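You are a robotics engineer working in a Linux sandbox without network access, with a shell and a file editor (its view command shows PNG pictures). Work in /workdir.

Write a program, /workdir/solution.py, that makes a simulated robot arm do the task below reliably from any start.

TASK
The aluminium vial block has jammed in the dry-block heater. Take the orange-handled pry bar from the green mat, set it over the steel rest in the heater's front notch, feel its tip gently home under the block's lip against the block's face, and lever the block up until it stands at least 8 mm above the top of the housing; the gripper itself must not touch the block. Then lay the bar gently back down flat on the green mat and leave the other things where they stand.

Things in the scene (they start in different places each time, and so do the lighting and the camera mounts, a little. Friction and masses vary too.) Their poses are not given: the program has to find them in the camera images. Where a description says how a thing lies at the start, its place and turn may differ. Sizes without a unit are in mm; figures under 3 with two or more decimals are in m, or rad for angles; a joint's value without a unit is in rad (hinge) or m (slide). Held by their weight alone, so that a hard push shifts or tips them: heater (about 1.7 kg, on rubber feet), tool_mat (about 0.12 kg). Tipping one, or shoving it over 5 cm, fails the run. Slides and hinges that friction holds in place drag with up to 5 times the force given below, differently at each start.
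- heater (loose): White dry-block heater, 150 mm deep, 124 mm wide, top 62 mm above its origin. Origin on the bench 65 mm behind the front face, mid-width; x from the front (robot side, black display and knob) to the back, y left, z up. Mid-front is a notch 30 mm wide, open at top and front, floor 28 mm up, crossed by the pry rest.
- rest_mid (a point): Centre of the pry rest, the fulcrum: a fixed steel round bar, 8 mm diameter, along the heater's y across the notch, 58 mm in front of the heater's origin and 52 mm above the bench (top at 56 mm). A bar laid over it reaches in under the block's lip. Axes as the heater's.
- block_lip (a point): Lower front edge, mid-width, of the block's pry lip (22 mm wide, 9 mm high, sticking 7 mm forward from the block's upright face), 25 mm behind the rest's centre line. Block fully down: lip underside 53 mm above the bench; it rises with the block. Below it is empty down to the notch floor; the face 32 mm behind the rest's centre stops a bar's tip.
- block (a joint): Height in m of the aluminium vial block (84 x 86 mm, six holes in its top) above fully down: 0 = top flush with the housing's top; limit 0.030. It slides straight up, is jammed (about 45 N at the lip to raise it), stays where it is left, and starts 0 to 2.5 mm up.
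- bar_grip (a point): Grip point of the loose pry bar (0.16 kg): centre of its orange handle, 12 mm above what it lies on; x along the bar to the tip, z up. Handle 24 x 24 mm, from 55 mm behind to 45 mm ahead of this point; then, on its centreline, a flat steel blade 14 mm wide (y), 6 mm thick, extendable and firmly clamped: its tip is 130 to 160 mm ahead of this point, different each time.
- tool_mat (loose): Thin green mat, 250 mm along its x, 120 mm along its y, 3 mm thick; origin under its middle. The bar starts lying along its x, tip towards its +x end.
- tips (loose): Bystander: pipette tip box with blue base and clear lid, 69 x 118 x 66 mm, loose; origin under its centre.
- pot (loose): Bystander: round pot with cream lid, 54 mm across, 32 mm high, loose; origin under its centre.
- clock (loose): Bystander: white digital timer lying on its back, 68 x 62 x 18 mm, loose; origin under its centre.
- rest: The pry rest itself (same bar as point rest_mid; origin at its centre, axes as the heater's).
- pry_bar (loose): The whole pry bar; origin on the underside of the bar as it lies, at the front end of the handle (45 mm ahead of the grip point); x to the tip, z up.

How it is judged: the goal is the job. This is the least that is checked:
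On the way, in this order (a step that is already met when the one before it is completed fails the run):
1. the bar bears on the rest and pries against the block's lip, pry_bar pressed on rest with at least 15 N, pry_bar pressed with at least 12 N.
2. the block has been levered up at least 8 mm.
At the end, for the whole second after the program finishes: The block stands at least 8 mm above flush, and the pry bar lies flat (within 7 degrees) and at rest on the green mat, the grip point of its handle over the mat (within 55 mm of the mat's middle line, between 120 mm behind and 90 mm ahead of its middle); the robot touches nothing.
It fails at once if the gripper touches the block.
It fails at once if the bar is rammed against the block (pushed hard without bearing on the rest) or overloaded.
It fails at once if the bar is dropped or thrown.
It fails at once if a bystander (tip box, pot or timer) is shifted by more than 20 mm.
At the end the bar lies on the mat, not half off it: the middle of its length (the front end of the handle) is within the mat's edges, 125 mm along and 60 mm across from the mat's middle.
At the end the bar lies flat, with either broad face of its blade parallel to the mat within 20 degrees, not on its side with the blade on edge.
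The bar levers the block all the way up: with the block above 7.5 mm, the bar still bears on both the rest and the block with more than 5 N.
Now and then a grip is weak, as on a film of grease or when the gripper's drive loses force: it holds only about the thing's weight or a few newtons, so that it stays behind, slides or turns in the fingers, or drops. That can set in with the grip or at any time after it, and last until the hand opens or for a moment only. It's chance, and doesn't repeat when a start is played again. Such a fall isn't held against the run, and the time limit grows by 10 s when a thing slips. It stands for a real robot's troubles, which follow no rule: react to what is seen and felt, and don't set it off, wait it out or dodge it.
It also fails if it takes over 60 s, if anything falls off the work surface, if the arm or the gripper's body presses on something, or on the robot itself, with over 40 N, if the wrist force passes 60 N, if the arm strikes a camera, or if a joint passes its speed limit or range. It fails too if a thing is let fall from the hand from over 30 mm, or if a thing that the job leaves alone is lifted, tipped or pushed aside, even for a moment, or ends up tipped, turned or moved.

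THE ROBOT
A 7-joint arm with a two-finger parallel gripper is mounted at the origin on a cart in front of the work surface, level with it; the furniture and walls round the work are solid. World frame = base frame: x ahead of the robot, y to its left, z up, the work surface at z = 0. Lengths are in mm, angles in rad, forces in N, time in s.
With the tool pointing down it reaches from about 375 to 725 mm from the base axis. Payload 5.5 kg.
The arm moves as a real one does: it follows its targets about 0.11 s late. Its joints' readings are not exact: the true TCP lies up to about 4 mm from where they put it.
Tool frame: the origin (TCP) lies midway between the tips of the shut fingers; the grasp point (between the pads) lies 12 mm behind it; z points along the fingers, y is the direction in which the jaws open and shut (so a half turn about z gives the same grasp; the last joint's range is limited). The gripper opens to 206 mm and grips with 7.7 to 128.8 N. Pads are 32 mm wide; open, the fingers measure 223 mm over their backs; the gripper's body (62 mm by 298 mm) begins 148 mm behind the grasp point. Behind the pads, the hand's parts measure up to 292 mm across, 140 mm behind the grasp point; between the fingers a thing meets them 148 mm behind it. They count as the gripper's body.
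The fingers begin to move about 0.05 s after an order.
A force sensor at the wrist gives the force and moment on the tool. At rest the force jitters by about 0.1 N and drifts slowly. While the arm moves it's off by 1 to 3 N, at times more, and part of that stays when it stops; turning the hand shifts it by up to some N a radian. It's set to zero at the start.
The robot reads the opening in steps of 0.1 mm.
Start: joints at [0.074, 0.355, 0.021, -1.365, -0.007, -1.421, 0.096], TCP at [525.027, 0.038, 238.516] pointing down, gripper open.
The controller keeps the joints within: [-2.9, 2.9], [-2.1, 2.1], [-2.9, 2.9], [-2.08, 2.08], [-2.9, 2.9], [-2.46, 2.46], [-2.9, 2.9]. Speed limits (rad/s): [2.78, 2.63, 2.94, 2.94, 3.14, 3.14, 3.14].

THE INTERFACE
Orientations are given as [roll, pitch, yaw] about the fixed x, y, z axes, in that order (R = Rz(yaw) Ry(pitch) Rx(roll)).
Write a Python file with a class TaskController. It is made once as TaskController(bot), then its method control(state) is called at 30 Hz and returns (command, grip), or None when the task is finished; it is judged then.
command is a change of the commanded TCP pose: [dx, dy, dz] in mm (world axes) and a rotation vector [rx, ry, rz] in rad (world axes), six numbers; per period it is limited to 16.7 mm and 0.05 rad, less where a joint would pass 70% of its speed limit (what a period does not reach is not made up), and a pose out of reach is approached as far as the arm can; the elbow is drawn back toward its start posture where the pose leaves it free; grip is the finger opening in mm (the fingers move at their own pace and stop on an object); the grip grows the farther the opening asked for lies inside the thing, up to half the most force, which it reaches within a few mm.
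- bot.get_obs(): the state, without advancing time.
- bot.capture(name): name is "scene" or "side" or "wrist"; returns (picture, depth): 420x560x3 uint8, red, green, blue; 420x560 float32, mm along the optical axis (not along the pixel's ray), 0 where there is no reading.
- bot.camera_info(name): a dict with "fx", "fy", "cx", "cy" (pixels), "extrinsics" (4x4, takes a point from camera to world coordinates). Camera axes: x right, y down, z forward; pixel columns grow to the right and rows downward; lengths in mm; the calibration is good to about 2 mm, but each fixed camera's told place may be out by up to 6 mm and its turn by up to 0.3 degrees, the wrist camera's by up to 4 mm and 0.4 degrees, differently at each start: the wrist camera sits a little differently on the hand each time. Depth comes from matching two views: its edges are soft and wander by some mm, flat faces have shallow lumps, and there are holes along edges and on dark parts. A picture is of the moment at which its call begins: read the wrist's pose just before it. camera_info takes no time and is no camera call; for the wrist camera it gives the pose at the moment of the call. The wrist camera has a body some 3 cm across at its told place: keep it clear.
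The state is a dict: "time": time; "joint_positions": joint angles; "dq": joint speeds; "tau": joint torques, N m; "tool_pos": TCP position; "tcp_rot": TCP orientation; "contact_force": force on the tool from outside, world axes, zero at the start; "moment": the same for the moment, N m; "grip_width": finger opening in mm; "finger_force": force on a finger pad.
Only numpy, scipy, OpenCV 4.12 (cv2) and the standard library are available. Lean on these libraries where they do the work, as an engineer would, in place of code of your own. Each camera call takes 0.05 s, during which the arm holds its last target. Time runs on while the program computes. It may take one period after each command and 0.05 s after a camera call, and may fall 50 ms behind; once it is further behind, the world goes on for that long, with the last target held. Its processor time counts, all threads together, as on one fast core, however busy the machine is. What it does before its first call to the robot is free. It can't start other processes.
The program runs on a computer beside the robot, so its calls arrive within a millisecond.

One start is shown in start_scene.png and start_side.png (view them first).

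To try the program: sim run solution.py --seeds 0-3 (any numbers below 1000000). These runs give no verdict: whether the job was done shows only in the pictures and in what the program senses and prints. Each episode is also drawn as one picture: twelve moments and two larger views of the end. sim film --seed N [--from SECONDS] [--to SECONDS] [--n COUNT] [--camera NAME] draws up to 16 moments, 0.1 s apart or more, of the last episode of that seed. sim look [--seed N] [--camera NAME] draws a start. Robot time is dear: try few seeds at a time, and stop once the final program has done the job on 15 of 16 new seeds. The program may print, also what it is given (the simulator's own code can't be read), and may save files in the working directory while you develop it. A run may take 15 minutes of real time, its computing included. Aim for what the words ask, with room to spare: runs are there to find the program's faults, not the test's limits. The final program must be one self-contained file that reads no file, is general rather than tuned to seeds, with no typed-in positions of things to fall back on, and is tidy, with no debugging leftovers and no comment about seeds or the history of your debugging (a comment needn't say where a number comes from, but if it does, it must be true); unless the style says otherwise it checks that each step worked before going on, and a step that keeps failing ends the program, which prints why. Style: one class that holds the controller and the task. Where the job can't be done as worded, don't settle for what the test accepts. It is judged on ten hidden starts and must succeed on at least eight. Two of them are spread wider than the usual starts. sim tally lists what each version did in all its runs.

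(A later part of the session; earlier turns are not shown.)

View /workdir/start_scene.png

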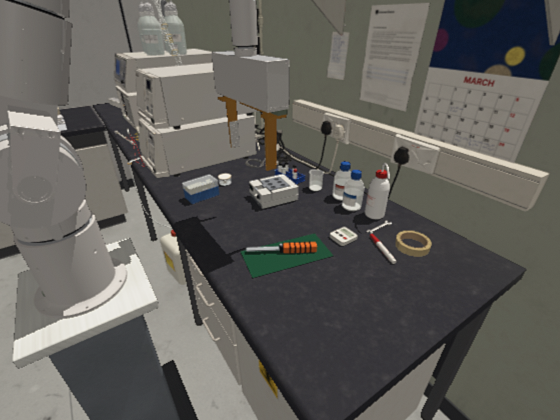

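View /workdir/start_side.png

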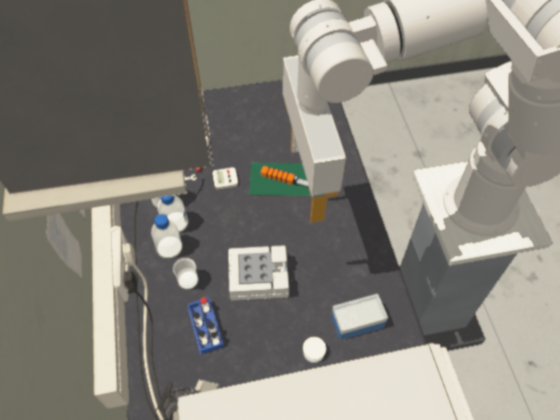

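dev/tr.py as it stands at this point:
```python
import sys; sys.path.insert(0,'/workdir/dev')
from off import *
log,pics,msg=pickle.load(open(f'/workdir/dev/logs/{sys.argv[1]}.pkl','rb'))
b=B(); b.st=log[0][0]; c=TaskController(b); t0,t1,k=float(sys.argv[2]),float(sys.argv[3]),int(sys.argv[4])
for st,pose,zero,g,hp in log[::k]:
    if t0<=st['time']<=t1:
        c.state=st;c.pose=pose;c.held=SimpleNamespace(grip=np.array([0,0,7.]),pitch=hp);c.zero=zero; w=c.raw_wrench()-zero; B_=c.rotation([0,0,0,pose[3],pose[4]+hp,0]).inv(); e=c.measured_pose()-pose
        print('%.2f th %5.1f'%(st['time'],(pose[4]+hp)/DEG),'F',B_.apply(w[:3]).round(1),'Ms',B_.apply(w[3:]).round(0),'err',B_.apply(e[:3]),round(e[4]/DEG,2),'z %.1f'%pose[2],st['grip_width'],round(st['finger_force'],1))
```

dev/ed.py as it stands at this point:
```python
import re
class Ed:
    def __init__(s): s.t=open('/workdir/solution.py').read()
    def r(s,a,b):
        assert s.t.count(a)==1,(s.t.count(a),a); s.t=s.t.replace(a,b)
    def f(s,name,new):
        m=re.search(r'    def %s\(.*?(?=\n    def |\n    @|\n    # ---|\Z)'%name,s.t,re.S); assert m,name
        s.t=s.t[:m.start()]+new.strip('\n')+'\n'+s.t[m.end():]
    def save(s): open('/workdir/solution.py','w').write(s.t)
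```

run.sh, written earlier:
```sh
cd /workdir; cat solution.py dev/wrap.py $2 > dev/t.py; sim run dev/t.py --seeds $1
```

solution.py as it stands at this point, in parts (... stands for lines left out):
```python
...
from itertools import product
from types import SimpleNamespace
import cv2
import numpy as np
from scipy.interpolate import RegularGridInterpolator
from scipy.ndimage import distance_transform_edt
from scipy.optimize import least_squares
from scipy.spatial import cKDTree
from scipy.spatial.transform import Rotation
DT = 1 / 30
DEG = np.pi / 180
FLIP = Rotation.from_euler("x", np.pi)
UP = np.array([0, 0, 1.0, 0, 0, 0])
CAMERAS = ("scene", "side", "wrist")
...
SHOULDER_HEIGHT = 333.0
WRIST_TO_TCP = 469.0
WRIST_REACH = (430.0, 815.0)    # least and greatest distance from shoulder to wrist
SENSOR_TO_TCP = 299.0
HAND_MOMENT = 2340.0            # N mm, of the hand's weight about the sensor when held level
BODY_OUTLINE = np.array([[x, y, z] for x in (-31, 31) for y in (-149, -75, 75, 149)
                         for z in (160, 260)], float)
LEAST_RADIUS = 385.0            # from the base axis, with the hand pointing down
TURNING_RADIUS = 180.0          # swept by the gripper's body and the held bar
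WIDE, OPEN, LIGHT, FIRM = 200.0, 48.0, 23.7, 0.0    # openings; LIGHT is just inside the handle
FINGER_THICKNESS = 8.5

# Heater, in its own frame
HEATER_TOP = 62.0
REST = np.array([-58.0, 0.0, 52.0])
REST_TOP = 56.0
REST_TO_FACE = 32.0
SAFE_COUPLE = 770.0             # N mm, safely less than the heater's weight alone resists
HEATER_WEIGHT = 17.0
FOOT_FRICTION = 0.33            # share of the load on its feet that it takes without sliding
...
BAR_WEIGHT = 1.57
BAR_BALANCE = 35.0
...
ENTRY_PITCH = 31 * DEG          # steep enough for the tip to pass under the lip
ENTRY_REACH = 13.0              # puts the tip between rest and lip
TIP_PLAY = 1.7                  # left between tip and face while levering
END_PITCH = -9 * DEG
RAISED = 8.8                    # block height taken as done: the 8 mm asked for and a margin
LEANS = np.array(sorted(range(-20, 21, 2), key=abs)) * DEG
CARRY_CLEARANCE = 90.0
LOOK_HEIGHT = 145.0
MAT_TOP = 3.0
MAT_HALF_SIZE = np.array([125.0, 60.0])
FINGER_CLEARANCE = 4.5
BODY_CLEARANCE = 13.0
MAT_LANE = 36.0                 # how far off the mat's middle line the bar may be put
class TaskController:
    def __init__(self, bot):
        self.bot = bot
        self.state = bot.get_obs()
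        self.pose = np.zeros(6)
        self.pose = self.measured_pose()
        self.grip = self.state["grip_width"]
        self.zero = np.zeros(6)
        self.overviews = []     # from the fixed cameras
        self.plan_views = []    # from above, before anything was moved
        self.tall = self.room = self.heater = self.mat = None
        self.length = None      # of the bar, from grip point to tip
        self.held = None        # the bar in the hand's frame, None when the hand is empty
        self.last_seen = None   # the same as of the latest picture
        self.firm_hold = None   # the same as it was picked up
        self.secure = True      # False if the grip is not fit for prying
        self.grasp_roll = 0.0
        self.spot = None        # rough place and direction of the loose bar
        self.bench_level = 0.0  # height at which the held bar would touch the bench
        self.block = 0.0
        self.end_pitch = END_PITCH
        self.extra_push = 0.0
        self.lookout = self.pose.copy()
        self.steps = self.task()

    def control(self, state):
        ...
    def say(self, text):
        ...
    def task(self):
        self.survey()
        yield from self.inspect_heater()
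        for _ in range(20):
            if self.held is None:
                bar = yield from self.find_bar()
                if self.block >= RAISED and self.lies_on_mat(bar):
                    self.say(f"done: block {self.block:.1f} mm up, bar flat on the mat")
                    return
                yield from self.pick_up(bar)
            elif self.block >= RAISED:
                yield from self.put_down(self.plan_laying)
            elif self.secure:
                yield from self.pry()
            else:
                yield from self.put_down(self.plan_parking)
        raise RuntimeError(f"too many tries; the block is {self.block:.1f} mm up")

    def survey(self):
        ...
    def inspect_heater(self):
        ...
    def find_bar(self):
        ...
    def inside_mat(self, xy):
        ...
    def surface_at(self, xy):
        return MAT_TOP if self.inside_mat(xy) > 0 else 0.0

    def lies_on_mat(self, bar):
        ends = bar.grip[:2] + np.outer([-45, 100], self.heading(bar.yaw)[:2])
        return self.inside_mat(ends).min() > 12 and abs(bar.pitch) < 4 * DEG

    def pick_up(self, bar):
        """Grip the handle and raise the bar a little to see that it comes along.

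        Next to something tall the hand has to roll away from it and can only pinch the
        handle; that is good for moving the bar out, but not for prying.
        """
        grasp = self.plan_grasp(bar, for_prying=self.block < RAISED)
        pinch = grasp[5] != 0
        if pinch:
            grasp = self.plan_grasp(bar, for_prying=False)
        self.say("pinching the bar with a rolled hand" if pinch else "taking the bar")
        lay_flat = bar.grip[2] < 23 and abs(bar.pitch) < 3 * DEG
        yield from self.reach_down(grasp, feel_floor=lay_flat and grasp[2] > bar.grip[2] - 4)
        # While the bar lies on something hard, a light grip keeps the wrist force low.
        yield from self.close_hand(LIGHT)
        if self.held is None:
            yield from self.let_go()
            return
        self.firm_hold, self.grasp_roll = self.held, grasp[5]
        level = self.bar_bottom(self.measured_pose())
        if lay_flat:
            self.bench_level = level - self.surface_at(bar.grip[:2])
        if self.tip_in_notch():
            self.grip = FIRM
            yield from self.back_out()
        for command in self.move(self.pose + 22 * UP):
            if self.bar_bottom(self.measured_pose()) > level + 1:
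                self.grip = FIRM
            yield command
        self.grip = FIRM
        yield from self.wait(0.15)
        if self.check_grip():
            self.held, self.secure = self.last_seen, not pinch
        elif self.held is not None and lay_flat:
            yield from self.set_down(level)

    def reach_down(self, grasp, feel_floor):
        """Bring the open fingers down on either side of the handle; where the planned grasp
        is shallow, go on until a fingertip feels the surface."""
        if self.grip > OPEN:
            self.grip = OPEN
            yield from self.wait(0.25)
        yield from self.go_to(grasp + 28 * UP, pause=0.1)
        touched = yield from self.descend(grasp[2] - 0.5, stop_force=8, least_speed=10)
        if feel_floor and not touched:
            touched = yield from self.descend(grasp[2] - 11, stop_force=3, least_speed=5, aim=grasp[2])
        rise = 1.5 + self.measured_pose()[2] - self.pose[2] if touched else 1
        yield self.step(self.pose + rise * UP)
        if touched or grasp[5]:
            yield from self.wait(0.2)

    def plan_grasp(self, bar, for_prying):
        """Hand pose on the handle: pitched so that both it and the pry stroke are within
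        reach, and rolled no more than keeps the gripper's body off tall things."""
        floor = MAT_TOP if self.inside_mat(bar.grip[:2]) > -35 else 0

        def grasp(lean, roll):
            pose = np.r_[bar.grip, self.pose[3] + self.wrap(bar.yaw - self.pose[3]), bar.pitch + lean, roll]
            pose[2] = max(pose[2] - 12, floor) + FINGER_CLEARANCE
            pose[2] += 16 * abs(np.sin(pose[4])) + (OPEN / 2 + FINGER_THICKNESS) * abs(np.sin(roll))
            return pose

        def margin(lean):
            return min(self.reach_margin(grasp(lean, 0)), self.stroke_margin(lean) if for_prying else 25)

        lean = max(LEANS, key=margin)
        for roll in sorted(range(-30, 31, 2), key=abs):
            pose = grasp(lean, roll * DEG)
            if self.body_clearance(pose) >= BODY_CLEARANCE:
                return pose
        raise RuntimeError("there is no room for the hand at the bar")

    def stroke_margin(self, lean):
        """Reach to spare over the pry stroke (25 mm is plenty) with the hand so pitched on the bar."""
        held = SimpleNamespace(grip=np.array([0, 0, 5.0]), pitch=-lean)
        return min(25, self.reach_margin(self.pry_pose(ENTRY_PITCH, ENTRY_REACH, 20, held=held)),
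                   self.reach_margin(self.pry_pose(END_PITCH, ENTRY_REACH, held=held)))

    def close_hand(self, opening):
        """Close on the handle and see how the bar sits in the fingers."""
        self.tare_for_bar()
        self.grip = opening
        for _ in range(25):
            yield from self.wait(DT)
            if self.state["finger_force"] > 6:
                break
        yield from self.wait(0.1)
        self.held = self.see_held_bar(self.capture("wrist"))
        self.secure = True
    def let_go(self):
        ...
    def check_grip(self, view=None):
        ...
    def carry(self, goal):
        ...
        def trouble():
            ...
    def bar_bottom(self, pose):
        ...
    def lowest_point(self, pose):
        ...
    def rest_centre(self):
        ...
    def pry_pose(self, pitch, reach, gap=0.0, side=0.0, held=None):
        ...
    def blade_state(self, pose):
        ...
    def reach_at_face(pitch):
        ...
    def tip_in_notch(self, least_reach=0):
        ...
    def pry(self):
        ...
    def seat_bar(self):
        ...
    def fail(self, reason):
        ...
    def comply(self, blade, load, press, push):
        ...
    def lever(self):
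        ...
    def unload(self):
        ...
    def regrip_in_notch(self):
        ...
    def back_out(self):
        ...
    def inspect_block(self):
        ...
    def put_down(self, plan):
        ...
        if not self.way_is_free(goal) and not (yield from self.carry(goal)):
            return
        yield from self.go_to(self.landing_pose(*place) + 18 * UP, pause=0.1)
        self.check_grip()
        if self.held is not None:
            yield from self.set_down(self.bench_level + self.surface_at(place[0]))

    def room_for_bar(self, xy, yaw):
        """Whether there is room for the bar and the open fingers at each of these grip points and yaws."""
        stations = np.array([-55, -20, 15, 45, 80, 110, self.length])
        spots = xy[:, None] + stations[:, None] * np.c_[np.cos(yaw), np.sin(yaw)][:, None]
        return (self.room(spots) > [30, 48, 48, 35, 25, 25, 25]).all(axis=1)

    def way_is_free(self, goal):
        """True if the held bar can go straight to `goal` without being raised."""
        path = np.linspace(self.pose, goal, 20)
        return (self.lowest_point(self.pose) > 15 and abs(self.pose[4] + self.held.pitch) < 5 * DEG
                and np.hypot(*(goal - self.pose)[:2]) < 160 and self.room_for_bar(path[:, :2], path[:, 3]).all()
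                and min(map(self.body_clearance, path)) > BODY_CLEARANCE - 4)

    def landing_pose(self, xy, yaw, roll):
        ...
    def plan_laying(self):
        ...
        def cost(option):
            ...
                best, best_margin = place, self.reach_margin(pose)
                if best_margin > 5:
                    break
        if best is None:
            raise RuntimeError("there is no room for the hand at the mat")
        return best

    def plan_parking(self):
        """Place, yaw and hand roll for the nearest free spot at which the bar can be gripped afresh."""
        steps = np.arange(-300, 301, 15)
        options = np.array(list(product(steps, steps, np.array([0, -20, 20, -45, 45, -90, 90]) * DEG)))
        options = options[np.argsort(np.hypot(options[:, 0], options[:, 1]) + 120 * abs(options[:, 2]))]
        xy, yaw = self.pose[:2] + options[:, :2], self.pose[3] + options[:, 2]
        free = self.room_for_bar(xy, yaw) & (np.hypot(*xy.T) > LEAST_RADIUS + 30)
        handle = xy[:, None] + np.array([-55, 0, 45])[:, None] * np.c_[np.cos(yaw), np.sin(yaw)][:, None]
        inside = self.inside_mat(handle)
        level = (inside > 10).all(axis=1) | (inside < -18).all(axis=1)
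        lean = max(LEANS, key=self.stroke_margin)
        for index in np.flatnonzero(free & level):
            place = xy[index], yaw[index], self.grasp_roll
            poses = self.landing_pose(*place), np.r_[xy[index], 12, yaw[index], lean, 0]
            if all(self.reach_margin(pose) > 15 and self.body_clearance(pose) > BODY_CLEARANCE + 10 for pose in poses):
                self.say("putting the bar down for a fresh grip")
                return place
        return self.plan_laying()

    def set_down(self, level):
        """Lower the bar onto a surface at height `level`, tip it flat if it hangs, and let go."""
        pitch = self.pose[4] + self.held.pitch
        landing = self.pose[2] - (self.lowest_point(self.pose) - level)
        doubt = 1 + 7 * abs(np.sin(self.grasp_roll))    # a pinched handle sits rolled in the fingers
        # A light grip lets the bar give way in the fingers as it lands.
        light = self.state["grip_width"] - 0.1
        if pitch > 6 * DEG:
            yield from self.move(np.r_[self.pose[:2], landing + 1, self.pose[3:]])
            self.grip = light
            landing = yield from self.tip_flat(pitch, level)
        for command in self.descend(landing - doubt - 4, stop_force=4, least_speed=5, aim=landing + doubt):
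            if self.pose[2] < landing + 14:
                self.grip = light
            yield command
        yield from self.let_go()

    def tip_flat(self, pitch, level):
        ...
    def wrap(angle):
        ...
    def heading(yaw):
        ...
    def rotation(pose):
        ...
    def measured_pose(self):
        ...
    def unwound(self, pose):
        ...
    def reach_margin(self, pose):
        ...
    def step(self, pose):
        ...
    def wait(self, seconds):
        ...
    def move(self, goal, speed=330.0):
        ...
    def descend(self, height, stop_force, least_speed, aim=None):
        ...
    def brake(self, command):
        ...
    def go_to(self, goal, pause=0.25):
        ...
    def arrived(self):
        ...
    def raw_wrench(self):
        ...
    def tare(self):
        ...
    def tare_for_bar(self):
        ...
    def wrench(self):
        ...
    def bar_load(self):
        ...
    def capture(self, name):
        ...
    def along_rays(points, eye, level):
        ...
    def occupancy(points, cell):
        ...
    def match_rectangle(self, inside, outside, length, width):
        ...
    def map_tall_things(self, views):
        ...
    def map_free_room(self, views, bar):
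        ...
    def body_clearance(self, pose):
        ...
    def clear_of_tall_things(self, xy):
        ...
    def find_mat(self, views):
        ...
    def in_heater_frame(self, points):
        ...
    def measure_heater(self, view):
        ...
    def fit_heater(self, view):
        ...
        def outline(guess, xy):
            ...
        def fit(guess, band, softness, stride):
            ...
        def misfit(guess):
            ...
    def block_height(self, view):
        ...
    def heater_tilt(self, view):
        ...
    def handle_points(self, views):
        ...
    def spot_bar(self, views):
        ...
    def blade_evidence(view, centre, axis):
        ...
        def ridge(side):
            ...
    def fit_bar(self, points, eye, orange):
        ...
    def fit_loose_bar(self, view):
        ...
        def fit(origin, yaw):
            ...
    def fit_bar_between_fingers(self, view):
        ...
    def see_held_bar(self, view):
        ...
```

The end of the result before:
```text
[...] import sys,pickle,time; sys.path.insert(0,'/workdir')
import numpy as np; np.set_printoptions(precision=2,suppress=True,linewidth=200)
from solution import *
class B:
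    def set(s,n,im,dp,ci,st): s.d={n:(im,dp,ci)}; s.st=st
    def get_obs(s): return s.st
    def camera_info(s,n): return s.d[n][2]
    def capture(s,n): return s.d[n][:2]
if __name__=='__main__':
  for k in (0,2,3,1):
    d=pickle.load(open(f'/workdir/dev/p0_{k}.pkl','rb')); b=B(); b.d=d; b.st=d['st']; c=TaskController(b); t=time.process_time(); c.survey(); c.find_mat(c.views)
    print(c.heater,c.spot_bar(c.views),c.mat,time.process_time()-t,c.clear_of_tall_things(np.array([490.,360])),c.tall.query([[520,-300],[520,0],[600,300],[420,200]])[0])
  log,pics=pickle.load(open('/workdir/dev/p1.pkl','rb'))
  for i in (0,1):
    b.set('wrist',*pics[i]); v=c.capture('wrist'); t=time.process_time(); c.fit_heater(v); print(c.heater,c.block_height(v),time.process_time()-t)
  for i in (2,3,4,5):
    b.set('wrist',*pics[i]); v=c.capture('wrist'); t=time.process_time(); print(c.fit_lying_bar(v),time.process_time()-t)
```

```bash
cd /workdir && python3 - <<'E'
import pickle,glob,numpy as np
np.set_printoptions(precision=2,suppress=True)
for f in sorted(glob.glob('dev/logs/*.pkl'))[-25:]:
    try: log=pickle.load(open(f,'rb'))[0]
    except Exception as e: continue
    q=np.array([l[0]['joint_positions'] for l in log]); print(f[-14:],q.min(0),q.max(0))
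E
python3 dev/tr.py 23715_566 7.6 9.0 1 | cut -c1-150
```

```text
/23400_171.pkl [-0.09  0.36 -0.12 -1.92 -0.43 -2.09 -2.83] [ 0.68  1.    0.67 -0.58  0.09 -0.63  0.88]
/23412_170.pkl [-0.17  0.28 -0.18 -1.89 -0.03 -2.08  0.1 ] [ 0.84  0.99  0.33 -0.93  0.29 -0.5   1.32]
/23414_169.pkl [ 0.05  0.29 -0.46 -1.92 -0.26 -1.89 -2.66] [ 1.13  1.    0.42 -1.03  0.36 -0.59  0.71]
/23462_231.pkl [ 0.07  0.3  -0.42 -2.03 -0.35 -2.18  0.02] [ 1.09  1.05  0.38 -0.51  0.07 -0.3   1.09]
/23583_392.pkl [ 0.05  0.29 -0.46 -1.93 -0.25 -1.88 -2.66] [ 1.13  0.99  0.42 -1.03  0.36 -0.59  0.71]
/23583_393.pkl [-0.17  0.29 -0.18 -1.89 -0.03 -2.06  0.1 ] [ 0.84  1.    0.33 -0.92  0.29 -0.49  1.32]
/23617_435.pkl [ 0.07  0.3  -0.43 -2.03 -0.35 -2.06  0.02] [ 1.09  1.03  0.33 -0.63  0.05 -0.3   1.09]
/23715_566.pkl [-0.58  0.36 -0.39 -1.91 -0.2  -2.09 -2.65] [ 0.5   1.03  0.25 -0.73  0.09 -0.67  0.1 ]
/23716_567.pkl [-0.58  0.36 -0.17 -1.89 -0.28 -2.07 -0.58] [ 0.23  1.01  0.35 -0.86  0.06 -0.83  0.1 ]
7.62 th   9.7 F [-0.1  0.2  0.1] Ms [-8. 48. -9.] err [-0.4  -0.29  0.82] -0.06 z 3.5 48.043 0.0
7.66 th   9.7 F [-0.1  0.2  0.2] Ms [-15.  48. -14.] err [-0.41 -0.27  0.82] -0.06 z 3.3 48.043 0.0
7.69 th   9.7 F [-0.2  0.2  0.1] Ms [ -3.  56. -14.] err [-0.4  -0.28  0.82] -0.06 z 3.2 48.043 0.0
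7.72 th   9.7 F [-0.5  0.1 -0. ] Ms [ -9.  56. -13.] err [-0.41 -0.28  0.82] -0.06 z 3.0 48.043 0.0
7.76 th   9.7 F [-0.5  0.2  0.3] Ms [-22.  56. -16.] err [-0.41 -0.28  0.82] -0.06 z 2.8 48.043 0.2
7.79 th   9.7 F [-0.4  0.3  3.2] Ms [-18. -18. -12.] err [-0.45 -0.28  0.84] -0.06 z 2.7 48.043 1.6
7.83 th   9.7 F [0.4 0.1 7.2] Ms [ -75. -271.  -15.] err [-0.48 -0.27  0.88] -0.05 z 2.5 48.043 3.6
7.86 th   9.7 F [ 1.  -0.2 10.6] Ms [-125. -459.  -16.] err [-0.08 -0.28 -1.6 ] -0.05 z 4.9 48.043 5.1
7.89 th   9.7 F [1.8 0.5 6.6] Ms [ 152. -490.   -8.] err [-0.14 -0.3  -1.56] -0.04 z 4.9 48.043 3.1
7.92 th   9.7 F [0.9 0.5 2. ] Ms [ 144. -222.   -3.] err [-0.4  -0.44 -1.41] -0.02 z 4.9 48.043 0.8
7.96 th   9.7 F [-0.1  0.   0.2] Ms [-20.  67.  -8.] err [-0.74 -0.62 -1.23] 0.01 z 4.9 48.043 0.0
7.99 th   9.7 F [-0.2  0.1  0.1] Ms [ -1.  55. -10.] err [-1.07 -0.84 -1.07] 0.04 z 4.9 48.043 0.0
8.03 th   9.7 F [-0.3 -0.1  0.1] Ms [-13.  57.  -9.] err [-1.38 -1.02 -0.91] 0.06 z 4.9 48.043 0.0
8.06 th   9.7 F [-0.4 -0.1  0.3] Ms [-25.  56.  -8.] err [-1.61 -1.18 -0.77] 0.09 z 4.9 48.043 0.0
8.09 th   9.7 F [-0.1  0.2  1.5] Ms [ 8. 31. -3.] err [-1.75 -1.26 -0.66] 0.1 z 4.9 48.043 0.0
8.12 th   9.7 F [0.1 0.1 1.1] Ms [-23.  31.  -4.] err [-1.84 -1.3  -0.57] 0.11 z 4.9 47.08 0.0
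8.16 th   9.7 F [-0.4 -0.   1. ] Ms [-39.  53.  -2.] err [-1.81 -1.27 -0.48] 0.11 z 4.9 42.479000000000006 0.0
8.19 th   9.7 F [0.  0.5 1.2] Ms [-20.  18.  -7.] err [-1.54 -1.08 -0.42] 0.08 z 4.9 35.845 0.0
8.22 th   9.7 F [0.1 0.5 1.3] Ms [20.  7.  5.] err [-1.23 -0.89 -0.36] 0.05 z 4.9 29.853 0.0
8.26 th   9.7 F [0.  0.9 1.4] Ms [24.  2. -4.] err [-0.98 -0.74 -0.28] 0.02 z 4.9 26.75 0.0
8.29 th   9.7 F [0.3 0.5 1.4] Ms [18.  7.  1.] err [-0.82 -0.62 -0.21] 0.0 z 4.9 25.252 0.0
8.32 th   9.7 F [-0.1 -0.5  0.7] Ms [-156.   44.   -7.] err [-0.73 -0.55 -0.13] -0.01 z 4.9 24.396 0.3
8.36 th   9.7 F [ 0.3  0.3 -0.1] Ms [ 18. -28.  -1.] err [-0.66 -0.52 -0.06] -0.02 z 4.9 24.075 2.8
8.39 th   9.7 F [ 0.4  0.  -0.4] Ms [ 22. -50.  -1.] err [-0.59 -0.5   0.02] -0.02 z 4.9 23.968 9.2
8.43 th   9.7 F [ 0.4 -0.1 -0.4] Ms [  4. -49.  -5.] err [-0.53 -0.48  0.1 ] -0.03 z 4.9 23.968 11.1
8.46 th   9.7 F [ 0.3 -0.1 -0.4] Ms [ 18. -48.  -3.] err [-0.5  -0.46  0.17] -0.03 z 4.9 23.968 11.1
8.49 th   9.7 F [ 0.3 -0.  -0.4] Ms [ 18. -47.  -4.] err [-0.5  -0.45  0.25] -0.03 z 4.9 23.968 11.2
8.57 th  -0.1 F [ 0.2  0.  -0.4] Ms [ 16. -45.  -5.] err [-0.5  -0.45  0.48] -0.02 z 5.0 23.968 11.2
8.61 th  -0.1 F [ 0.2  0.  -0.6] Ms [ 20. -41.   0.] err [-0.52 -0.42  0.22] -0.02 z 5.3 23.968 11.2
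8.64 th  -0.1 F [ 0.1 -0.  -0.4] Ms [ 11. -34.   4.] err [-0.5  -0.41 -0.51] -0.02 z 6.1 23.968 11.2
8.68 th  -0.1 F [-0.3 -0.2 -0.6] Ms [  5. -18.  -0.] err [-0.36 -0.36 -1.83] -0.04 z 7.5 23.968 11.2
8.71 th  -0.1 F [-0.3 -0.1 -0.7] Ms [ -9. -13.   2.] err [-0.05 -0.21 -3.74] -0.09 z 9.5 23.968 11.2
8.74 th  -0.1 F [-0.3  0.1 -1. ] Ms [ -3. -15.   6.] err [ 0.5   0.07 -6.07] -0.17 z 11.9 23.968 11.2
8.78 th  -0.1 F [ 0.2  0.4 -2.1] Ms [  9. -70.  -4.] err [ 1.2   0.44 -8.38] -0.27 z 14.6 23.968 11.2
8.81 th  -0.1 F [ 0.3  0.4 -2.5] Ms [  33. -118.   -1.] err [  1.83   0.78 -10.14] -0.37 z 17.3 23.968 11.2
8.84 th  -0.1 F [ 1.1  0.9 -2.7] Ms [  48. -146.   -4.] err [  2.23   1.   -11.1 ] -0.43 z 20.0 23.968 11.2
8.88 th  -0.1 F [ 1.   1.  -1.8] Ms [  68. -143.  -12.] err [  2.23   1.02 -11.05] -0.44 z 22.4 23.754 64.4
8.91 th  -0.1 F [ 0.9  0.1 -0.9] Ms [  39. -117.   -5.] err [ 1.86  0.84 -9.96] -0.39 z 24.4 23.754 64.4
8.94 th  -0.1 F [ 0.9 -0.5 -1.1] Ms [ 39. -91. -10.] err [ 1.17  0.5  -7.97] -0.3 z 25.8 23.754 64.4
8.97 th  -0.1 F [ 0.6 -0.1 -0.1] Ms [ 35. -57. -11.] err [ 0.28  0.07 -5.38] -0.19 z 26.6 23.754 64.4
```

```bash
cd /workdir && cat > /tmp/e.py <<'E'
import sys; sys.path.insert(0,'dev')
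from ed import Ed
e=Ed()
e.r("""        rise = 1.5 + self.measured_pose()[2] - self.pose[2] if touched else 1
        yield self.step(self.pose + rise * UP)
""","""        clear = self.pose + UP * (1.5 + self.measured_pose()[2] - self.pose[2] if touched else 1)
        # The joints stick on small moves, so ask for more until the fingertips have come free.
        for extra in np.linspace(0, 6, 18):
            if self.state["finger_force"] < 0.5:
                break
            yield self.step(clear + extra * UP)
        yield self.step(clear)
""")
e.r("""            if self.state["finger_force"] > 6:
""","""            if self.state["finger_force"] > 6 and self.state["grip_width"] < 33:
""")
e.r("""        seconds = max(distance / speed, turn / 1.4, ramp)
""","""        # The last joint also has to make up for the swing of the arm about its base.
        twist = abs(change[3] - np.arctan2(goal[1], goal[0]) + np.arctan2(start[1], start[0]))
        seconds = max(distance / speed, turn / 1.4, twist / 1.45, ramp)
""")
e.r("""        if self.held is None:
            yield from self.let_go()
            return
        self.firm_hold""","""        if self.held is None:
            self.say("the fingers did not close on the handle")
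            yield from self.let_go()
            return
        self.firm_hold""")
e.save()
E
python3 /tmp/e.py; bash dev/run.sh 200,203
```

```text
seed 200: ran (36.38 s, 0.45 s of it while the program computed)
  peaks (forces smoothed over 0.04 s; joint_speed as a share of its limit): {'wrist_N': 16.18, 'joint_speed': 0.6}
  printed:
      1.7 s  heater at (592.6, 129.0), turned 16.3 degrees; block 0.5 mm up
      4.5 s  taking the bar
     18.0 s  tip home, -1.9 mm from where it was expected
     23.9 s  levered with up to 1.55 N m
     27.9 s  heater at (592.3, 128.4), turned 15.9 degrees; block 11.6 mm up
          release ff 12.8 fz [-1.66  0.9   2.67  2.67  3.08] v 4.1 clear 314
     34.9 s  done: block 11.6 mm up, bar flat on the mat
    log 23804_675
seed 203: ran (34.93 s, 0.46 s of it while the program computed)
  peaks (forces smoothed over 0.04 s; joint_speed as a share of its limit): {'wrist_N': 17.02, 'joint_speed': 0.24}
  printed:
      1.7 s  heater at (607.7, 89.5), turned 22.6 degrees; block 1.3 mm up
      3.8 s  taking the bar
     16.8 s  tip home, -2.0 mm from where it was expected
     22.7 s  levered with up to 1.41 N m
     26.3 s  heater at (607.9, 88.8), turned 23.0 degrees; block 11.5 mm up
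          release ff 12.7 fz [0.46 2.18 2.28 2.52 9.63] v 3.8 clear 424
     33.4 s  done: block 11.5 mm up, bar flat on the mat
    log 23803_676
seed 200 drawn, picture: /workdir/pics/film_62_200.png
seed 203 drawn, picture: /workdir/pics/film_62_203.png
2 run
```

```bash
cd /workdir && md5sum solution.py && sim run solution.py --seeds 300-305
```

```text
c697bcdb79c72f4b78152646f51f87a7  solution.py
seed 300: ran (6.57 s, 0.32 s of it while the program computed)
  peaks (forces smoothed over 0.04 s; joint_speed as a share of its limit): {'wrist_N': 1.46, 'joint_speed': 0.36}
  printed:
      1.7 s  heater at (538.1, 17.2), turned -4.7 degrees; block 2.2 mm up
      5.0 s  giving up: there is no room for the hand at the bar
seed 301: ran (35.03 s, 0.42 s of it while the program computed)
  peaks (forces smoothed over 0.04 s; joint_speed as a share of its limit): {'wrist_N': 15.9, 'joint_speed': 0.46}
  printed:
      1.7 s  heater at (636.5, 121.2), turned -8.6 degrees; block 1.0 mm up
      4.8 s  taking the bar
     17.2 s  tip home, +1.0 mm from where it was expected
     23.1 s  levered with up to 1.55 N m
     26.5 s  heater at (637.6, 120.3), turned -8.4 degrees; block 11.7 mm up
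     33.6 s  done: block 11.7 mm up, bar flat on the mat
seed 302: ran (37.04 s, 0.41 s of it while the program computed)
  peaks (forces smoothed over 0.04 s; joint_speed as a share of its limit): {'wrist_N': 14.53, 'joint_speed': 0.65}
  printed:
      1.7 s  heater at (557.4, 29.4), turned -8.5 degrees; block 2.4 mm up
      4.8 s  taking the bar
     19.1 s  tip home, +2.9 mm from where it was expected
     24.8 s  levered with up to 1.20 N m
     28.5 s  heater at (557.6, 28.7), turned -8.2 degrees; block 10.8 mm up
     35.6 s  done: block 10.8 mm up, bar flat on the mat
seed 303: ran (34.67 s, 0.4 s of it while the program computed)
  peaks (forces smoothed over 0.04 s; joint_speed as a share of its limit): {'wrist_N': 17.2, 'joint_speed': 0.38}
  printed:
      1.7 s  heater at (713.7, 8.7), turned -27.3 degrees; block 1.5 mm up
      3.8 s  taking the bar
     16.3 s  tip home, -0.9 mm from where it was expected
     22.5 s  levered with up to 1.50 N m
     26.8 s  heater at (714.5, 8.0), turned -27.1 degrees; block 11.4 mm up
     33.2 s  done: block 11.4 mm up, bar flat on the mat
seed 304: ran (33.66 s, 0.42 s of it while the program computed)
  peaks (forces smoothed over 0.04 s; joint_speed as a share of its limit): {'wrist_N': 22.49, 'joint_speed': 0.24}
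  printed:
      1.7 s  heater at (643.1, 96.2), turned 3.1 degrees; block 0.7 mm up
      4.0 s  taking the bar
     15.7 s  tip home, -0.3 mm from where it was expected
     21.5 s  levered with up to 1.50 N m
     25.0 s  heater at (642.9, 95.8), turned 3.1 degrees; block 11.8 mm up
     32.2 s  done: block 11.8 mm up, bar flat on the mat
seed 305: ran (35.23 s, 0.37 s of it while the program computed)
  peaks (forces smoothed over 0.04 s; joint_speed as a share of its limit): {'wrist_N': 17.13, 'joint_speed': 0.32}
  printed:
      1.7 s  heater at (611.2, -16.1), turned -13.1 degrees; block 0.8 mm up
      3.6 s  taking the bar
     17.1 s  tip home, +0.6 mm from where it was expected
     23.1 s  levered with up to 1.48 N m
     26.8 s  heater at (611.3, -16.6), turned -12.8 degrees; block 11.6 mm up
     33.8 s  done: block 11.6 mm up, bar flat on the mat
seed 300 drawn, picture: /workdir/pics/film_68_300.png
seed 301 drawn, picture: /workdir/pics/film_68_301.png
seed 302 drawn, picture: /workdir/pics/film_68_302.png
seed 303 drawn, picture: /workdir/pics/film_68_303.png
seed 304 drawn, picture: /workdir/pics/film_68_304.png
seed 305 drawn, picture: /workdir/pics/film_68_305.png
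6 run
```

View /workdir/pics/film_68_300.png

```bash
cd /workdir && cat > dev/x.py <<'E'
_pg=TaskController.plan_grasp
def _p(s,bar,for_prying):
    print('bar',bar.grip,bar.yaw/DEG,bar.length,'mat',s.mat.centre,s.mat.yaw/DEG,'tall',s.tall.data[s.tall.query(bar.grip[:2])[1]])
    return _pg(s,bar,for_prying)
TaskController.plan_grasp=_p
E
bash dev/run.sh 300 dev/x.py
```

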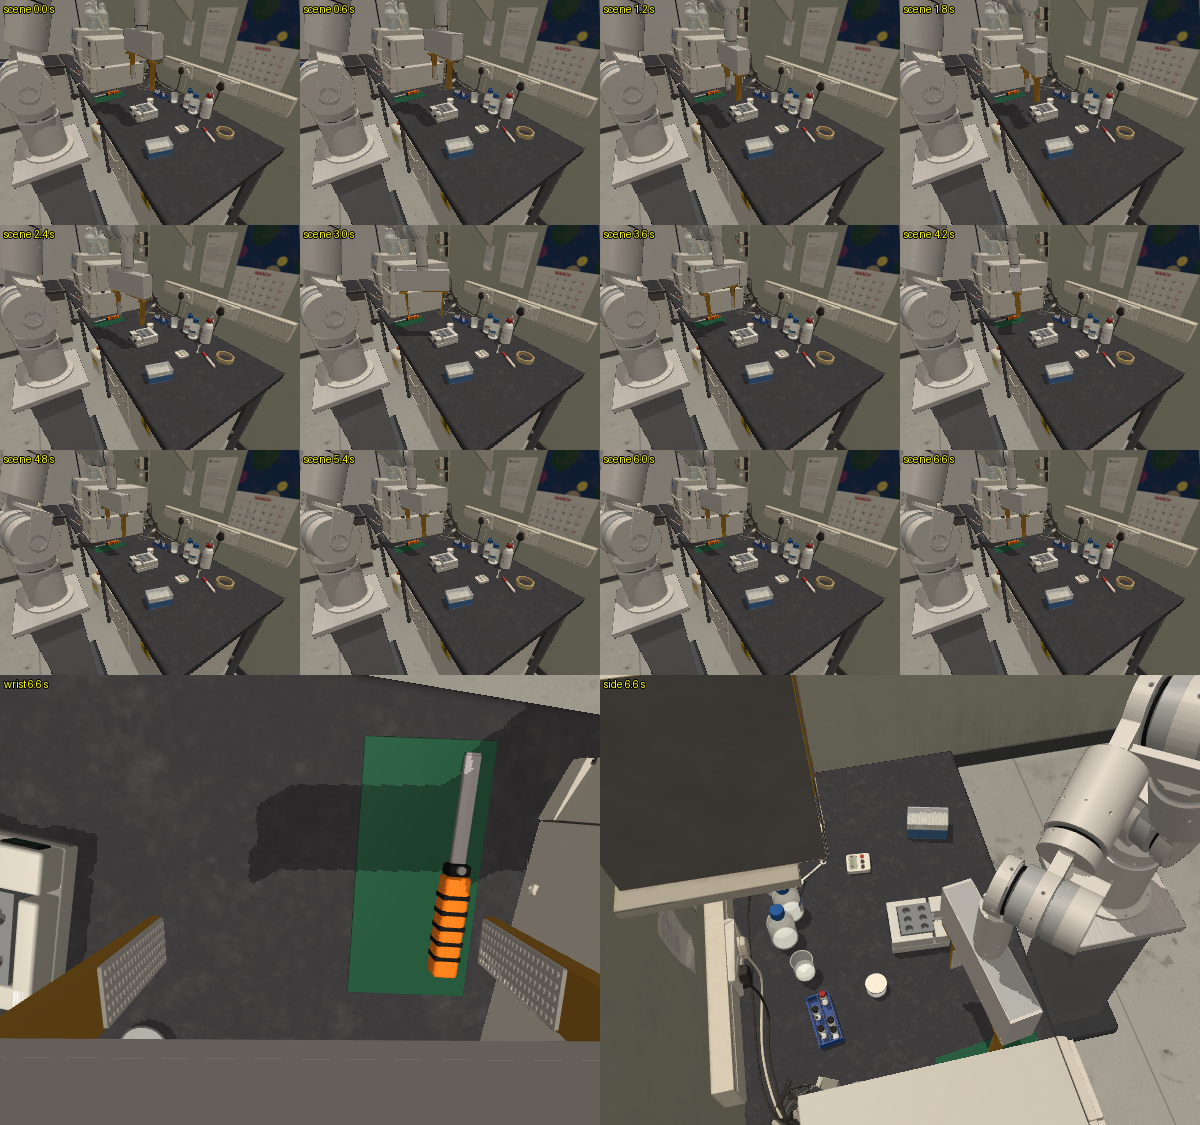

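```text
seed 300: ran (6.56 s, 0.31 s of it while the program computed)
  peaks (forces smoothed over 0.04 s; joint_speed as a share of its limit): {'wrist_N': 1.46, 'joint_speed': 0.36}
  printed:
      1.7 s  heater at (537.9, 16.8), turned -4.5 degrees; block 2.2 mm up
    bar [494.39 445.97  15.5 ] -175.2026312368455 151.3702168857403 mat [455. 410.] 6.0 tall [498. 494.]
      5.0 s  giving up: there is no room for the hand at the bar
    log 23891_840
seed 300 drawn, picture: /workdir/pics/film_69_300.png
1 run
```

```bash
cd /workdir && cp solution.py dev/sol_pinch.py && cat > /tmp/e.py <<'E'
import sys; sys.path.insert(0,'dev')
from ed import Ed
e=Ed()
e.f('pick_up','''    def pick_up(self, bar):
        """Grip the handle and raise the bar a little to see that it comes along."""
        grasp, fit = self.plan_grasp(bar)
        if grasp is None:
            yield from self.move_out(bar)
            return
        self.say("taking the bar")
        if self.grip > OPEN:
            self.grip = OPEN
            yield from self.wait(0.25)
        lay_flat = bar.grip[2] < 23 and abs(bar.pitch) < 3 * DEG
        yield from self.reach_down(grasp, feel=lay_flat and grasp[2] > bar.grip[2] - 4, lift=1.5)
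        # While the bar lies on something hard, a light grip keeps the wrist force low.
        yield from self.close_hand(LIGHT)
        if self.held is None:
            self.say("the fingers did not close on the handle")
            yield from self.let_go()
            return
        self.firm_hold = self.held
        level = self.bar_bottom(self.measured_pose())
        if lay_flat:
            self.bench_level = level - self.surface_at(bar.grip[:2])
        if self.tip_in_notch():
            self.grip = FIRM
            yield from self.back_out()
        for command in self.move(self.pose + 22 * UP):
            if self.bar_bottom(self.measured_pose()) > level + 1:
                self.grip = FIRM
            yield command
        self.grip = FIRM
        yield from self.wait(0.15)
        if self.check_grip():
            self.held, self.secure = self.last_seen, fit
        elif self.held is not None and lay_flat:
            yield from self.set_down(level)

    def move_out(self, bar):
        """Fetch the bar away from something tall. The hand fits there with its body turned
        along the bar, and can then hold the handle by its two ends, above the blade."""
        self.say("moving the bar out to where the hand has room")
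        grasp, goal, place = self.plan_moving_out(bar)
        self.grip = END_OPENING
        yield from self.move(np.r_[self.pose[:3], grasp[3:]])
        yield from self.reach_down(grasp, feel=True, lift=4)
        while self.state["finger_force"] < 6 and self.state["grip_width"] > 85:
            self.grip = self.state["grip_width"] - 8
            yield from self.wait(DT)
        self.grip = self.state["grip_width"] - 1
        yield from self.wait(0.15)
        if self.state["finger_force"] > 6:
            goal[2] = self.pose[2] + self.surface_at(place[0]) - self.surface_at(bar.grip[:2])
            yield from self.move(self.pose + 14 * UP)
            yield from self.go_to(np.r_[goal[:2], self.pose[2], goal[3:]], pause=0.15)
            yield from self.descend(goal[2] - 3, stop_force=3, least_speed=6, aim=goal[2] + 1)
        else:
            self.say("the fingers did not close on the handle's ends")
            place = bar.grip[:2], bar.yaw
        yield from self.let_go()
        self.spot = place

    def plan_moving_out(self, bar):
        """Hand poses on the handle's ends where it lies and where it is to go, and that place."""
        away = bar.grip[:2] - self.tall.data[self.tall.query(bar.grip[:2])[1]]
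        turn = np.copysign(np.pi / 2, away @ self.heading(bar.yaw + np.pi / 2)[:2])

        def on_ends(xy, yaw, pitch):
            height = bar.grip[2] + 3 + 7 * np.tan(pitch)
            return np.r_[xy + 4 * self.heading(yaw)[:2], height, yaw + turn, pitch, 0]

        for pitch in np.arange(14, 35, 4) * DEG:
            grasp = self.unwound(on_ends(bar.grip[:2], bar.yaw, pitch))
            if self.body_clearance(grasp) < BODY_CLEARANCE:
                continue
            start = np.r_[bar.grip[:2], grasp[3] - turn]
            for xy, yaw in self.free_places(start[:2], start[2]):
                goal = on_ends(xy, yaw, pitch)
                way = np.linspace(start, np.r_[xy, yaw], 12)
                room = self.room_for_bar(way[:, :2], way[:, 2])
                if (room.min() > min(room[0], 0) - 5 and self.unwound(goal)[3] == goal[3]
                        and min(map(self.body_clearance, np.linspace(grasp, goal, 12))) > BODY_CLEARANCE - 4):
                    return grasp, goal, (xy, yaw)
            break
        raise RuntimeError("there is no room for the hand at the bar")
'''.replace("self.unwound(goal)[3] == goal[3]","abs(self.unwound(goal)[3] - goal[3]) < 1"))
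e.f('reach_down','''    def reach_down(self, grasp, feel, lift):
        """Bring the open fingers down on either side of the handle. With `feel`, go on until
        a fingertip touches something, and then draw back by `lift`."""
        yield from self.go_to(grasp + 28 * UP, pause=0.1)
        touched = yield from self.descend(grasp[2] - 0.5, stop_force=8, least_speed=10)
        if feel and not touched:
            touched = yield from self.descend(grasp[2] - 11, stop_force=3, least_speed=5, aim=grasp[2])
        clear = self.pose + UP * (lift + self.measured_pose()[2] - self.pose[2] if touched else 1)
        # The joints stick on small moves, so ask for more until the fingertips have come free.
        for extra in np.linspace(0, 6, 18):
            if self.state["finger_force"] < 0.5:
                break
            yield self.step(clear + extra * UP)
        yield self.step(clear)
        if touched:
            yield from self.wait(0.2)
''')
e.f('plan_grasp','''    def plan_grasp(self, bar):
        """Hand pose on the handle, pitched so that it and the pry stroke are within reach and
        the gripper's body is clear of tall things (None if it cannot be), and whether that
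        pitch is fit for prying."""
        floor = MAT_TOP if self.inside_mat(bar.grip[:2]) > -35 else 0

        def grasp(lean):
            pose = np.r_[bar.grip, self.pose[3] + self.wrap(bar.yaw - self.pose[3]), bar.pitch + lean, 0]
            pose[2] = max(pose[2] - 12, floor) + FINGER_CLEARANCE + 16 * abs(np.sin(pose[4]))
            return pose

        def margin(lean):
            return min(self.reach_margin(grasp(lean)), self.stroke_margin(lean) if self.block < RAISED else 25)

        leans = [lean for lean in LEANS if self.body_clearance(grasp(lean)) >= BODY_CLEARANCE]
        if not leans:
            return None, False
        lean = max(leans, key=margin)
        return grasp(lean), margin(lean) >= min(5, max(map(margin, LEANS)))
''')
e.f('room_for_bar','''    def room_for_bar(self, xy, yaw):
        """Room to spare for the bar and the open fingers at each of these grip points and yaws."""
        stations = np.array([-55, -20, 15, 45, 80, 110, self.length])
        spots = xy[:, None] + stations[:, None] * np.c_[np.cos(yaw), np.sin(yaw)][:, None]
        return (self.room(spots) - [30, 48, 48, 35, 25, 25, 25]).min(axis=1)
''')
e.r("""                and np.hypot(*(goal - self.pose)[:2]) < 160 and self.room_for_bar(path[:, :2], path[:, 3]).all()
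""","""                and np.hypot(*(goal - self.pose)[:2]) < 160 and self.room_for_bar(path[:, :2], path[:, 3]).min() > 0
""")
e.f('plan_parking','''    def plan_parking(self):
        """Place, yaw and hand roll for putting the bar down to grip it afresh."""
        for xy, yaw in self.free_places(self.pose[:2], self.pose[3]):
            pose = self.landing_pose(xy, yaw, 0)
            if self.reach_margin(pose) > 15 and self.body_clearance(pose) > BODY_CLEARANCE + 10:
                self.say("putting the bar down for a fresh grip")
                return xy, yaw, 0
        return self.plan_laying()

    def free_places(self, xy, yaw):
        """Grip points and yaws, nearest first, at which the bar would lie level and could be taken up for prying."""
        steps = np.arange(-300, 301, 15)
        options = np.array(list(product(steps, steps, np.array([0, -20, 20, -45, 45, -90, 90]) * DEG)))
        options = options[np.argsort(np.hypot(options[:, 0], options[:, 1]) + 120 * abs(options[:, 2]))]
        xy, yaw = xy + options[:, :2], yaw + options[:, 2]
        free = (self.room_for_bar(xy, yaw) > 0) & (np.hypot(*xy.T) > LEAST_RADIUS + 30)
        handle = xy[:, None] + np.array([-55, 0, 45])[:, None] * np.c_[np.cos(yaw), np.sin(yaw)][:, None]
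        inside = self.inside_mat(handle)
        level = (inside > 10).all(axis=1) | (inside < -18).all(axis=1)
        lean = max(LEANS, key=self.stroke_margin)
        for index in np.flatnonzero(free & level):
            pose = np.r_[xy[index], 12, yaw[index], lean, 0]
            if self.reach_margin(pose) > 15 and self.body_clearance(pose) > BODY_CLEARANCE + 10:
                yield xy[index], yaw[index]
''')
e.r("""        doubt = 1 + 7 * abs(np.sin(self.grasp_roll))    # a pinched handle sits rolled in the fingers
""","")
e.r("self.descend(landing - doubt - 4, stop_force=4, least_speed=5, aim=landing + doubt)","self.descend(landing - 5, stop_force=4, least_speed=5, aim=landing + 1)")
e.r("        self.grasp_roll = 0.0\n","")
e.r("FINGER_THICKNESS = 8.5\n","END_OPENING = 145.0             # for taking the handle by its ends\n")
e.save()
E
python3 /tmp/e.py; grep -n "FINGER_THICK\|grasp_roll\|pinch" solution.py; cat > dev/x.py <<'E'
_pg=TaskController.plan_moving_out
def _p(s,bar):
    r=_pg(s,bar); print('bar',bar.grip,bar.yaw/DEG,'mat',s.mat.centre,s.mat.yaw/DEG,'\n',r,s.body_clearance(r[0]))
    return r
TaskController.plan_moving_out=_p
E
bash dev/run.sh 300 dev/x.py
```

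```text
seed 300: stopped at 29.75 s: the arm or the gripper's body pressed on something with over 40 N (arm wrist1 on detector_upper_c0) (29.75 s, 0.46 s of it while the program computed)
  peaks (forces smoothed over 0.04 s; joint_speed as a share of its limit): {'wrist_N': 14.83, 'joint_speed': 0.47}
  printed:
      1.7 s  heater at (538.1, 17.2), turned -4.7 degrees; block 2.2 mm up
      5.0 s  moving the bar out to where the hand has room
    bar [494.39 445.98  15.56] -175.10687167034217 mat [455. 410.] 6.0 
     (array([490.4 , 445.64,  20.3 ,  -1.49,   0.24,   0.  ]), array([490.4 , 310.64,  20.3 ,  -1.49,   0.24,   0.  ]), (array([494.39, 310.98]), np.float64(-3.0561914535146535))) 44.30969061528122
          release ff 46.7 fz [-1.49 -1.53 -1.43 -1.55 13.98] v 6.9 clear 179
     21.6 s  taking the bar
seed 300 drawn, picture: /workdir/pics/film_70_300.png
1 run
```

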